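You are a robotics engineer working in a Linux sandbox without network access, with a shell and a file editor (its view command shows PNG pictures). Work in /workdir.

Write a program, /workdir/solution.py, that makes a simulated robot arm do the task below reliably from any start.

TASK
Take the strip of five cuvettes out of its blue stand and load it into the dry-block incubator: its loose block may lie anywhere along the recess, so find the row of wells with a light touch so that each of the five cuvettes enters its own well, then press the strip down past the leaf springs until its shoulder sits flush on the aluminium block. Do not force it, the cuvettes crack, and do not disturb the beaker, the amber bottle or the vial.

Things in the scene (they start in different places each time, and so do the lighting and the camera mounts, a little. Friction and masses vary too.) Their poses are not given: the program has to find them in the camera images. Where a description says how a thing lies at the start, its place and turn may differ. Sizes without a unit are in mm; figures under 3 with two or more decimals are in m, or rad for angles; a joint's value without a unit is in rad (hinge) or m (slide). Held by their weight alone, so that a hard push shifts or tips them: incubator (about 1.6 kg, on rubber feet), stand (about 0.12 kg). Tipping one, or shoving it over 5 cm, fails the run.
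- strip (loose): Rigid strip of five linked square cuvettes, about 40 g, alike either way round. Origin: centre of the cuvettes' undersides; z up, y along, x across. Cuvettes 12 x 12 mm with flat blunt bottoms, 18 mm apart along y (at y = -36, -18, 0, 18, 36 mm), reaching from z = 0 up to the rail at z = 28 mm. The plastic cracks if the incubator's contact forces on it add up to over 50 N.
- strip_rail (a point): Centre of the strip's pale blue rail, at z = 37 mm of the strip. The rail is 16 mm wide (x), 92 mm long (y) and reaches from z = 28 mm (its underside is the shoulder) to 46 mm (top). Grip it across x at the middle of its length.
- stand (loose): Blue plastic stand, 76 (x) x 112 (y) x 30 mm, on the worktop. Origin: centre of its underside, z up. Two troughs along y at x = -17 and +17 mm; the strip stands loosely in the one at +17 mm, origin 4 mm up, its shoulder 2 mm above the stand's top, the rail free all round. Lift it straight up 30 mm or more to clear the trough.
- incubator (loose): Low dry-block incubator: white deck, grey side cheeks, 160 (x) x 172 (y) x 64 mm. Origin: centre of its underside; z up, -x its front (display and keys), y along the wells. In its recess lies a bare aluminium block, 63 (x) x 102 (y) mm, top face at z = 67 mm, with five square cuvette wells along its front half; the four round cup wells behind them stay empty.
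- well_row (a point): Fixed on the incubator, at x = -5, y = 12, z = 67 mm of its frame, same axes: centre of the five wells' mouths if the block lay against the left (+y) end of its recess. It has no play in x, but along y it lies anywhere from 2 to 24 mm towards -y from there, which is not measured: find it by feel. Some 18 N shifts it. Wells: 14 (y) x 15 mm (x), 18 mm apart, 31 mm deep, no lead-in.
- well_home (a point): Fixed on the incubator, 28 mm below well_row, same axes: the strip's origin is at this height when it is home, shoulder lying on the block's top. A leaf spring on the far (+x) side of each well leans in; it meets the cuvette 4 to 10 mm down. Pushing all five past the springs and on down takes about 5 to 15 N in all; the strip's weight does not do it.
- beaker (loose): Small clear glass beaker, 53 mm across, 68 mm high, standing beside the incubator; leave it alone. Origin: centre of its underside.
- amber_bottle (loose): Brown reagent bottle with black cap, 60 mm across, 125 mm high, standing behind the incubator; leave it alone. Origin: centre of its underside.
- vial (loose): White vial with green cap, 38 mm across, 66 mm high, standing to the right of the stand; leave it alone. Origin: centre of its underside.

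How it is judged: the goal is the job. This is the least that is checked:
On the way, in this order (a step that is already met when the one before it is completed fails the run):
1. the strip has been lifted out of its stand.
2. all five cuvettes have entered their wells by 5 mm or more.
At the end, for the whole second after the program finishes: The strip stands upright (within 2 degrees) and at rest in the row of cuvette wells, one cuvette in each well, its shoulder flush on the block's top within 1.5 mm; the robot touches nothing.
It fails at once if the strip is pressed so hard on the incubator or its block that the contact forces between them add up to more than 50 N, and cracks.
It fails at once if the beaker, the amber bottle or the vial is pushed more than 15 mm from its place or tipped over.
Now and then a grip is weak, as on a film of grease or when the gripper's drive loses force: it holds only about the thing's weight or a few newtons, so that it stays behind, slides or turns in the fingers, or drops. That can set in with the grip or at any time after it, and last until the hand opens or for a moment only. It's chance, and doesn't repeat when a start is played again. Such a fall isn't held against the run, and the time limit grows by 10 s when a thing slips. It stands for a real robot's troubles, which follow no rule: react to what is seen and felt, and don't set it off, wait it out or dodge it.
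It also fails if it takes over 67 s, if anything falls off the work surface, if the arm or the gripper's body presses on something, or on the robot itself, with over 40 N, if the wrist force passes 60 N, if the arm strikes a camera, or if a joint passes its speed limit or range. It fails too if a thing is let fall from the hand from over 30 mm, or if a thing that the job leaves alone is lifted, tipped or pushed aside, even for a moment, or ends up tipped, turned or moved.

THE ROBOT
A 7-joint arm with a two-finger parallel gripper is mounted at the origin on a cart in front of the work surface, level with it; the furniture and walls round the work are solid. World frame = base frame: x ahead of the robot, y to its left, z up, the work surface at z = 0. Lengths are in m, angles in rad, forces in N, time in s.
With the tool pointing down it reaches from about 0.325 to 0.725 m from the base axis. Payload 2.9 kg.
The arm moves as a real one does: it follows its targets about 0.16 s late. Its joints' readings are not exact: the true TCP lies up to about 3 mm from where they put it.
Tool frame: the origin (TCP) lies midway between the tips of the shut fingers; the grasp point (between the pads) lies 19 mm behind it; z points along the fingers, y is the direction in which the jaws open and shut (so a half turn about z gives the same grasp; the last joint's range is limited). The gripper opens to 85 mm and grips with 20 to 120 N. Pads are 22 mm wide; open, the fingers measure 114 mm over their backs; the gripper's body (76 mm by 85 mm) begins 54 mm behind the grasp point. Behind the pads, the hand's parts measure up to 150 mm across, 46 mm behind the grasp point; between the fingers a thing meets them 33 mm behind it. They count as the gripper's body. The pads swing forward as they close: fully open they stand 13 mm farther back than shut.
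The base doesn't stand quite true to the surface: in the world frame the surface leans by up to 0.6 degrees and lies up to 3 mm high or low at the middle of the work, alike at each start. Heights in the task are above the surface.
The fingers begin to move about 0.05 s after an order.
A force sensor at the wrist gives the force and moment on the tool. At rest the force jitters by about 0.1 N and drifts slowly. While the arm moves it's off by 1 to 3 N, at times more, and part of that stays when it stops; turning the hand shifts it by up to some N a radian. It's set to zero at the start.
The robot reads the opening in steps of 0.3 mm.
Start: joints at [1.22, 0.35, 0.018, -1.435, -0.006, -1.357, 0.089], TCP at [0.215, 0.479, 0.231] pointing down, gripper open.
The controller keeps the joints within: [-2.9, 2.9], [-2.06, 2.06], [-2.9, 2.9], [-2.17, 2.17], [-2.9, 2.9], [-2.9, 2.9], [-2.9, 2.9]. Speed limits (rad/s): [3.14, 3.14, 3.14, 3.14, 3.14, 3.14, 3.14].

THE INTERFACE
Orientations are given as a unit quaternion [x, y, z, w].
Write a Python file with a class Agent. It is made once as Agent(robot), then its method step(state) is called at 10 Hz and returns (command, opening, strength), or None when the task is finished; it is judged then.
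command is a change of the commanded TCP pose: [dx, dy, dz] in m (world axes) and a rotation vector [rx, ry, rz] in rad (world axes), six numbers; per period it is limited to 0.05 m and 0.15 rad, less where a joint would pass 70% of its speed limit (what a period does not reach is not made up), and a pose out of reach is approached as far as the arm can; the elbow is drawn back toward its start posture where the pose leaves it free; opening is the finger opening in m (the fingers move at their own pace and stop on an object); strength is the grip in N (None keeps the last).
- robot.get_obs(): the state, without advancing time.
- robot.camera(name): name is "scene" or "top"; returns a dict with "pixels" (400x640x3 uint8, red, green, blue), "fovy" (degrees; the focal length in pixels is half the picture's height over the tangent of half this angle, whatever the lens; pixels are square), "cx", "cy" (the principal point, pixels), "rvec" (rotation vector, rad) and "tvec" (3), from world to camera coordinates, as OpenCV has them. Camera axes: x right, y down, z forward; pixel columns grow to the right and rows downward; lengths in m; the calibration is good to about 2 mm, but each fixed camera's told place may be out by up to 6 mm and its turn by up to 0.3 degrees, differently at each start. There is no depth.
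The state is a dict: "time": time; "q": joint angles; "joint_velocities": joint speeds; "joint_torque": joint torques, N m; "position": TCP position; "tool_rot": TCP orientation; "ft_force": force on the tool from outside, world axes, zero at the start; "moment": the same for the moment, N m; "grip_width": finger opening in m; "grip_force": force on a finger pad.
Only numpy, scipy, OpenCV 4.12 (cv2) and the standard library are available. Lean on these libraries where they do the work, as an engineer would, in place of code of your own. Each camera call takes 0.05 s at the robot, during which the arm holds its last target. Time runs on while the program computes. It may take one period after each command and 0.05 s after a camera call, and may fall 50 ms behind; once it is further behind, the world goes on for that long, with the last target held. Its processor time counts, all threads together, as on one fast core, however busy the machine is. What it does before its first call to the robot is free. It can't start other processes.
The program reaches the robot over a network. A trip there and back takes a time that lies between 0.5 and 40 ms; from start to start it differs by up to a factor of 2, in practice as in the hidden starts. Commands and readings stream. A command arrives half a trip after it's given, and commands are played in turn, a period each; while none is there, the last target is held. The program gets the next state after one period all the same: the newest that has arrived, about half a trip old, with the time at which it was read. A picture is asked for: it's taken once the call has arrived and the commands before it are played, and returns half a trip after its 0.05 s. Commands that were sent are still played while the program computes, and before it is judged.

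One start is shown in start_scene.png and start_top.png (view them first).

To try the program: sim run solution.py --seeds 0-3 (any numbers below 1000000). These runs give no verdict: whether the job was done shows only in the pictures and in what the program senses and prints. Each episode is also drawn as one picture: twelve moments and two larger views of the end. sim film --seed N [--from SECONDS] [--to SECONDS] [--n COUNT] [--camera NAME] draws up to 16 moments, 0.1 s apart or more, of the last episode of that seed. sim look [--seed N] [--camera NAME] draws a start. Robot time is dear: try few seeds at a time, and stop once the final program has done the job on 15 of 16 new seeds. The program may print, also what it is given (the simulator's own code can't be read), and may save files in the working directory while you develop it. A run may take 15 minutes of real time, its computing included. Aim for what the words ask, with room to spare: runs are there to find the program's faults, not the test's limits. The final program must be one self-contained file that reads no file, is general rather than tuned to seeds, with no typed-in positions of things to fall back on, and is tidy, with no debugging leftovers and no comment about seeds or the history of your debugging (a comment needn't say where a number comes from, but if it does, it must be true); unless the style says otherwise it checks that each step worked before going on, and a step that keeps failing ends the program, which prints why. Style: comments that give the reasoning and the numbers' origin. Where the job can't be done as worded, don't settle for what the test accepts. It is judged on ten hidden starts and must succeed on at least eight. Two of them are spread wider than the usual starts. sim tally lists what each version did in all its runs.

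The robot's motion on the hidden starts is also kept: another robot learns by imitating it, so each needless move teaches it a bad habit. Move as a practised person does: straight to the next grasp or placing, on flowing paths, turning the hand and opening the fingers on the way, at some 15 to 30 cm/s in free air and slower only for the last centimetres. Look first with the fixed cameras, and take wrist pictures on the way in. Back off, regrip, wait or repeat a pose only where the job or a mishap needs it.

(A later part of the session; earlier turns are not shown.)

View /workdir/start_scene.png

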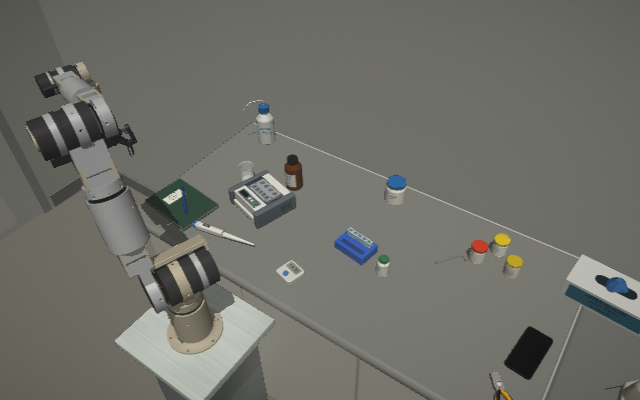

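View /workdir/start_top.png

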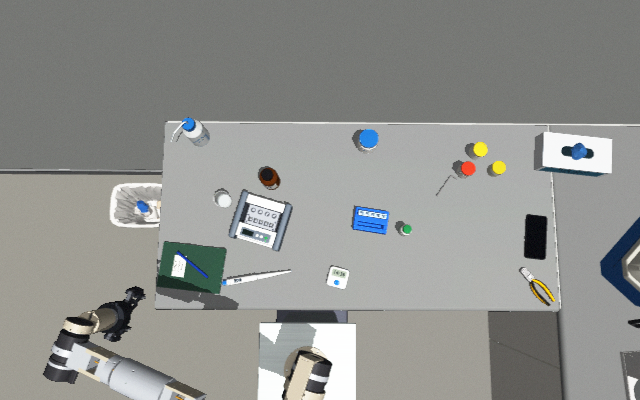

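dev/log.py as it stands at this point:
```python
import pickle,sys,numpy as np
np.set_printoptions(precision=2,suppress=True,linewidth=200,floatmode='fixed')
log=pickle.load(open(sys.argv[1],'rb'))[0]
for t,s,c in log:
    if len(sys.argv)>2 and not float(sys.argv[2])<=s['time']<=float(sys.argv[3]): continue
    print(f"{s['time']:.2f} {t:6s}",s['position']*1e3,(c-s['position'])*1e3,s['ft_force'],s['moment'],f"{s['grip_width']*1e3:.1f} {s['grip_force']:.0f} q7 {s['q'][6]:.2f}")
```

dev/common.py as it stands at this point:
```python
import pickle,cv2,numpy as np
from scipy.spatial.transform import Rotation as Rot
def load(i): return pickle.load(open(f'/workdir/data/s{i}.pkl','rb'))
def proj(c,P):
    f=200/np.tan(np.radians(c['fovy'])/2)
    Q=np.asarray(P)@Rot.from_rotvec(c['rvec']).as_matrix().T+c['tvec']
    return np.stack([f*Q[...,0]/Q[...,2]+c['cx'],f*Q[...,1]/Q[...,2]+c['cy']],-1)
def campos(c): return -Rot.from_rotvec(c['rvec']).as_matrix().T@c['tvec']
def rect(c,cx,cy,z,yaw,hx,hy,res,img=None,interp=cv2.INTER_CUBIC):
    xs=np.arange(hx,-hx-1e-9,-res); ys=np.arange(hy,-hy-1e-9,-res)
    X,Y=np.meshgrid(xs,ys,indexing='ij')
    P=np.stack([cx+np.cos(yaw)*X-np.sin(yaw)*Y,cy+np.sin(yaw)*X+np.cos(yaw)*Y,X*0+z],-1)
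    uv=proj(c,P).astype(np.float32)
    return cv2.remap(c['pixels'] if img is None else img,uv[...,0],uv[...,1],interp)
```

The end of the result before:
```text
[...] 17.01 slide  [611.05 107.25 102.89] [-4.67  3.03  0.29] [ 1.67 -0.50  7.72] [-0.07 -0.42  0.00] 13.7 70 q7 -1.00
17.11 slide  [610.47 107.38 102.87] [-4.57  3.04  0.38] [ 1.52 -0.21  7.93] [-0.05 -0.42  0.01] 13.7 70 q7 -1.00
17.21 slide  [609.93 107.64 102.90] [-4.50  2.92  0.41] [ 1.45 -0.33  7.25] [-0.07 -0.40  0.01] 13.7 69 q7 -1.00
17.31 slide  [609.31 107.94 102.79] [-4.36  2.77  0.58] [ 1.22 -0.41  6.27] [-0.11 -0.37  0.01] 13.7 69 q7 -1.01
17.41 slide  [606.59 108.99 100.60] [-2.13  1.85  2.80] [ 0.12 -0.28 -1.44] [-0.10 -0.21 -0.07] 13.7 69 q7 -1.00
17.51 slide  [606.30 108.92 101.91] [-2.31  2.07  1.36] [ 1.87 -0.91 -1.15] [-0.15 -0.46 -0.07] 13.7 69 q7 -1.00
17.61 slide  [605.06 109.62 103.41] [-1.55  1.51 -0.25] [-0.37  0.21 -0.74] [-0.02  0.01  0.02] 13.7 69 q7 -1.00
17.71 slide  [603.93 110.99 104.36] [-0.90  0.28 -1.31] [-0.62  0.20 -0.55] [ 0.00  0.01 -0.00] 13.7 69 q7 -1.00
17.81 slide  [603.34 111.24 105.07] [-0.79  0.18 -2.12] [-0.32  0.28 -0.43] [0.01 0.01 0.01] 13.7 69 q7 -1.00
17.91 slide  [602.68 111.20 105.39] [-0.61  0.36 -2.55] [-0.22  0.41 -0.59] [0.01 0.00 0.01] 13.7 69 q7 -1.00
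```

View /workdir/pics/film_16_0.png

```bash
cd /workdir; python3 dev/log.py data/x1.pkl 4.5 20 | awk 'NR%2==0'; cat > dev/pics.py <<'E'
from common import *
import sys
rows=[]
for f in sys.argv[1:]:
  log,pics,info=pickle.load(open(f,'rb'))
  for cam in ('scene','top'):
    r=[]
    for nm in ('pre','grasp','hover','touch'):
        c,st=pics[nm];u=proj(c[cam],st['position']).astype(int)
        r.append(cv2.resize(c[cam]['pixels'][u[1]-35:u[1]+25,u[0]-30:u[0]+30,::-1],None,fx=8,fy=8,interpolation=0))
    rows.append(np.hstack(r))
cv2.imwrite('/tmp/a.png',np.vstack(rows))
E
python3 dev/pics.py data/x0.pkl data/x1.pkl
```

View /tmp/a.png

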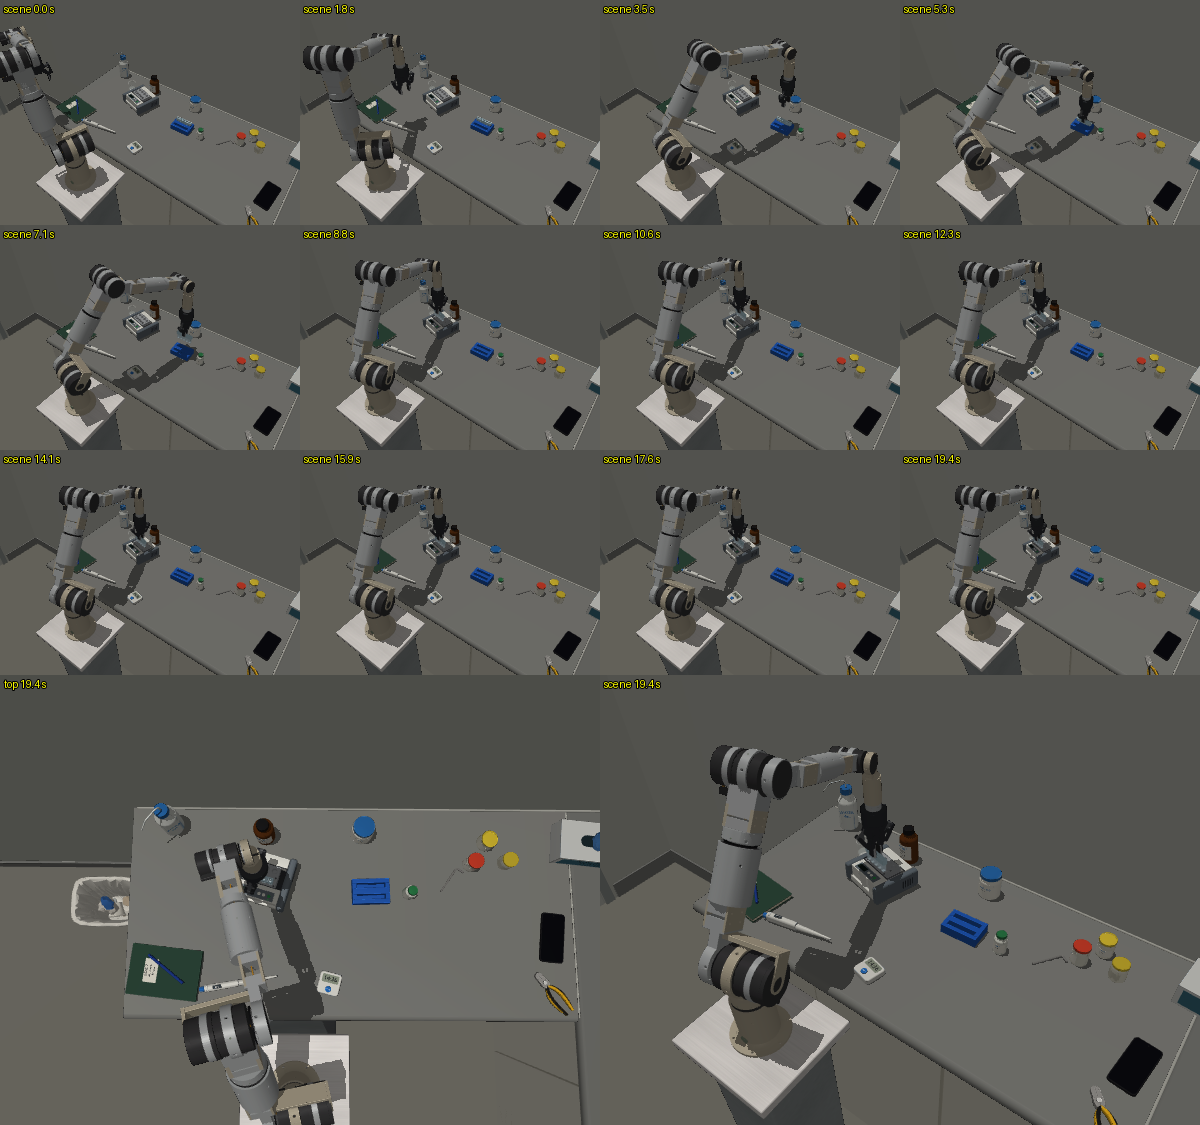

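```text
4.64 down   [ 619.03 -110.55   44.26] [-0.62  0.25 -4.26] [0.31 0.12 0.07] [ 0.00 -0.01  0.01] 45.1 0 q7 -1.73
4.84 down   [ 618.95 -110.55   42.94] [-0.53  0.25 -2.94] [0.24 0.34 0.14] [ 0.01  0.01 -0.00] 45.1 0 q7 -1.72
5.19 close  [ 618.56 -110.49   41.97] [-0.15  0.19 -1.97] [0.15 0.24 0.39] [ 0.01  0.00 -0.01] 27.9 0 q7 -1.72
5.39 close  [ 618.45 -110.77   41.93] [-0.04  0.48 -1.93] [0.05 0.21 5.59] [ 0.01  0.03 -0.01] 13.7 69 q7 -1.72
5.59 close  [ 618.49 -111.09   41.88] [-0.08  0.79 -1.88] [0.28 0.42 9.54] [0.02 0.02 0.00] 13.7 70 q7 -1.72
5.79 close  [ 618.55 -111.22   41.87] [-0.14  0.92 -1.87] [-0.05  0.21 10.21] [-0.00  0.06 -0.01] 13.7 70 q7 -1.71
6.14 lift   [ 618.65 -111.19   41.87] [-0.23  0.89  1.17] [-0.05  0.24  9.02] [ 0.01  0.06 -0.01] 13.7 69 q7 -1.71
6.34 lift   [ 617.59 -110.01   44.96] [ 0.82 -0.29 19.73] [ 1.04  0.21 -1.68] [ 0.01 -0.18 -0.00] 13.7 69 q7 -1.70
6.54 lift   [ 616.64 -110.32   69.30] [ 1.77  0.02 26.01] [ 0.25  0.73 -0.60] [-0.01 -0.02  0.00] 13.7 69 q7 -1.70
6.74 lift   [ 618.58 -110.51   99.92] [-0.17  0.21 17.04] [ 0.19 -0.46  0.41] [-0.00 -0.00 -0.00] 13.7 69 q7 -1.70
6.94 carry  [ 618.87 -110.52  118.28] [-1.61  2.37  1.68] [0.28 0.43 0.16] [-0.02 -0.01 -0.01] 13.7 69 q7 -1.70
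7.14 carry  [ 618.11 -107.97  124.39] [-9.78 16.50 -4.81] [ 1.04 -0.33  0.24] [-0.07 -0.08 -0.01] 13.7 69 q7 -1.70
7.34 carry  [606.81 -88.39 123.21] [-15.01  27.74  -4.32] [-0.30 -0.32 -0.35] [-0.03  0.01 -0.01] 13.7 69 q7 -1.69
7.54 carry  [590.35 -56.39 122.86] [-20.14  36.01  -4.88] [-0.38 -0.08 -0.15] [-0.03 -0.01  0.01] 13.7 69 q7 -1.67
7.74 carry  [569.29 -15.88 122.29] [-22.43  39.08  -5.28] [-0.11 -0.65  1.03] [ 0.00  0.00 -0.01] 13.7 69 q7 -1.64
7.94 carry  [546.53  27.45 121.46] [-21.26  36.02  -5.35] [0.70 0.00 0.73] [ 0.00  0.01 -0.02] 13.7 69 q7 -1.61
8.14 carry  [525.32  68.48 120.62] [-16.57  25.80  -5.20] [0.26 0.49 0.08] [ 0.00  0.01 -0.01] 13.7 69 q7 -1.57
8.34 carry  [509.04  98.20 119.47] [-9.23 12.77 -4.42] [ 0.04 -0.21 -0.55] [ 0.01  0.02 -0.01] 13.7 69 q7 -1.53
8.54 carry  [501.05 110.59 118.32] [-2.39  2.53 -3.32] [-0.14  0.73 -0.64] [ 0.02  0.01 -0.00] 13.7 69 q7 -1.52
8.74 carry  [499.54 113.32 117.98] [-0.88 -0.20 -2.98] [ 0.16  0.25 -0.46] [-0.01  0.00 -0.00] 13.7 69 q7 -1.52
8.94 carry  [499.39 111.81 118.14] [-0.73  1.30 -3.14] [-0.16  0.24 -0.31] [0.02 0.01 0.00] 13.7 69 q7 -1.52
9.29 carry  [498.81 111.67 118.18] [ 5.63  3.04 -3.18] [-0.06  0.48 -0.78] [-0.01 -0.00  0.00] 13.7 69 q7 -1.52
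9.49 carry  [505.40 114.29 118.75] [ 4.83  2.02 -3.75] [ 0.30  0.45 -0.72] [ 0.01 -0.02  0.00] 13.7 69 q7 -1.52
9.69 carry  [509.76 115.52 118.05] [ 0.47  0.79 -3.05] [ 0.64  0.48 -0.12] [ 0.00 -0.00 -0.00] 13.7 69 q7 -1.52
9.89 carry  [510.58 115.51 117.87] [-0.35  0.80 -2.87] [ 0.13  0.30 -0.20] [0.00 0.01 0.01] 13.7 69 q7 -1.52
10.09 touch  [510.63 115.27 117.58] [-0.40  1.04 -3.58] [ 0.19  0.35 -0.25] [ 0.00  0.01 -0.01] 13.7 69 q7 -1.52
10.29 touch  [510.20 115.21 116.77] [ 0.03  1.10 -3.77] [ 0.45  0.13 -0.27] [ 0.00  0.01 -0.00] 13.7 69 q7 -1.53
10.49 touch  [510.61 115.67 115.97] [-0.38  0.64 -3.97] [ 0.35  0.28 -0.23] [ 0.00 -0.00 -0.01] 13.7 69 q7 -1.53
10.69 touch  [511.11 116.16 115.19] [-0.88  0.15 -4.19] [ 0.28  0.21 -0.33] [-0.02  0.00  0.01] 13.7 69 q7 -1.53
10.89 touch  [511.49 116.32 114.38] [-1.27 -0.01 -4.38] [ 0.42  0.41 -0.30] [ 0.00 -0.00 -0.01] 13.7 69 q7 -1.53
11.09 touch  [511.83 116.44 113.59] [-1.61 -0.13 -4.59] [ 0.33  0.25 -0.31] [0.01 0.01 0.00] 13.7 69 q7 -1.53
11.29 touch  [511.62 116.37 112.42] [-1.39 -0.06 -4.42] [ 0.34  0.20 -0.41] [-0.01  0.01  0.00] 13.7 69 q7 -1.53
11.49 touch  [510.99 116.14 110.93] [-0.76  0.17 -3.93] [ 0.44  0.13 -0.41] [-0.00  0.01 -0.00] 13.7 69 q7 -1.53
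11.69 touch  [510.76 116.09 109.80] [-0.54  0.22 -3.80] [ 0.24  0.16 -0.51] [ 0.01 -0.02 -0.02] 13.7 69 q7 -1.53
11.89 touch  [510.69 116.09 108.75] [-0.47  0.22 -3.75] [ 0.34  0.19 -0.33] [ 0.01 -0.01 -0.01] 13.7 69 q7 -1.53
12.09 touch  [510.69 116.08 107.73] [-0.46  0.23 -3.73] [ 0.46  0.04 -0.41] [-0.00  0.00 -0.01] 13.7 69 q7 -1.53
12.29 touch  [510.66 116.09 106.72] [-0.43  0.22 -3.72] [ 0.33  0.17 -0.14] [ 0.00 -0.00 -0.01] 13.7 69 q7 -1.53
12.49 touch  [510.65 116.04 105.72] [-0.42  0.27 -3.72] [0.12 0.20 0.04] [ 0.00 -0.01 -0.00] 13.7 69 q7 -1.54
12.69 touch  [510.65 116.04 104.74] [-0.42  0.27 -3.74] [-0.06  0.50  1.79] [0.03 0.04 0.00] 13.7 69 q7 -1.54
12.89 touch  [511.05 116.07 104.66] [-0.83  0.24 -4.16] [-1.00  0.14  6.82] [-0.05  0.32 -0.02] 13.7 70 q7 -1.54
13.09 touch  [511.09 116.05 104.64] [-0.87  0.26 -4.14] [-1.34  0.47  8.46] [0.00 0.39 0.01] 13.7 70 q7 -1.54
13.29 touch  [511.11 116.07 104.64] [-0.88  0.24 -4.14] [-1.36  0.49  9.07] [ 0.02  0.38 -0.01] 13.7 70 q7 -1.54
13.65 slide  [511.07 116.06 104.63] [-1.32  0.12 -4.04] [-1.03  0.55  9.44] [ 0.01  0.31 -0.01] 13.7 70 q7 -1.54
13.85 slide  [511.06 116.08 104.61] [-2.28 -0.17 -3.84] [-0.84  0.72 11.30] [ 0.05  0.26 -0.00] 13.7 70 q7 -1.54
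14.05 slide  [511.01 116.06 104.56] [-3.19 -0.42 -3.48] [-0.17  0.82 15.74] [0.09 0.14 0.01] 13.7 71 q7 -1.54
14.25 slide  [510.94 116.03 104.50] [-4.09 -0.65 -2.94] [ 0.34  0.96 19.43] [ 0.10  0.02 -0.00] 13.7 71 q7 -1.54
14.45 slide  [510.75 116.02 104.56] [-4.87 -0.91 -2.44] [ 0.84  0.89 16.43] [ 0.10 -0.19  0.00] 13.7 71 q7 -1.54
14.65 slide  [510.38 115.88 104.62] [-5.46 -1.04 -2.07] [ 2.93  0.91 13.27] [ 0.15 -0.59  0.01] 13.7 71 q7 -1.54
14.85 slide  [509.07 115.56 104.61] [-5.11 -0.99 -1.75] [ 2.85  1.10 12.29] [ 0.17 -0.62 -0.02] 13.7 71 q7 -1.54
15.05 slide  [507.68 115.26 104.58] [-4.68 -0.95 -1.43] [ 2.30  0.95 10.98] [ 0.15 -0.51  0.00] 13.7 70 q7 -1.54
15.25 slide  [506.33 114.94 104.55] [-4.30 -0.90 -1.17] [2.23 0.87 9.92] [ 0.13 -0.47 -0.01] 13.7 70 q7 -1.54
15.45 slide  [505.24 114.67 104.53] [-4.17 -0.89 -0.95] [2.23 0.54 9.26] [ 0.13 -0.47  0.01] 13.7 70 q7 -1.54
15.65 slide  [504.04 114.40 104.53] [-3.94 -0.89 -0.77] [1.91 0.55 8.38] [ 0.12 -0.42  0.02] 13.7 70 q7 -1.54
15.85 slide  [502.90 114.10 104.51] [-3.76 -0.85 -0.62] [1.71 0.69 8.00] [ 0.12 -0.41 -0.00] 13.7 70 q7 -1.54
16.05 slide  [501.77 113.82 104.49] [-3.59 -0.84 -0.48] [1.44 0.58 7.43] [ 0.11 -0.39 -0.01] 13.7 70 q7 -1.55
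16.25 slide  [500.68 113.57 104.48] [-3.47 -0.85 -0.37] [1.42 0.60 6.97] [ 0.11 -0.37 -0.01] 13.7 70 q7 -1.55
16.45 slide  [499.35 113.34 104.31] [-3.09 -0.89 -0.11] [1.17 0.77 5.75] [ 0.07 -0.29  0.01] 13.7 70 q7 -1.55
16.65 slide  [496.54 112.59 103.79] [-1.26 -0.41  0.31] [ 0.31  0.41 -0.25] [-0.00 -0.04  0.00] 13.7 69 q7 -1.54
16.85 slide  [496.09 112.07 105.83] [-1.76 -0.15 -1.93] [ 0.16  0.31 -0.41] [ 0.00  0.00 -0.01] 13.7 69 q7 -1.54
17.05 slide  [494.87 111.77 106.44] [-1.51 -0.13 -2.74] [ 0.18  0.24 -0.29] [ 0.00 -0.00 -0.00] 13.7 69 q7 -1.54
17.25 slide  [493.53 111.33 106.46] [-1.14  0.06 -2.97] [ 0.17  0.43 -0.45] [-0.01  0.00 -0.01] 13.7 69 q7 -1.54
17.45 slide  [492.16 110.95 106.30] [-0.73  0.16 -3.03] [ 0.24  0.44 -0.22] [ 0.00  0.00 -0.02] 13.7 69 q7 -1.54
```

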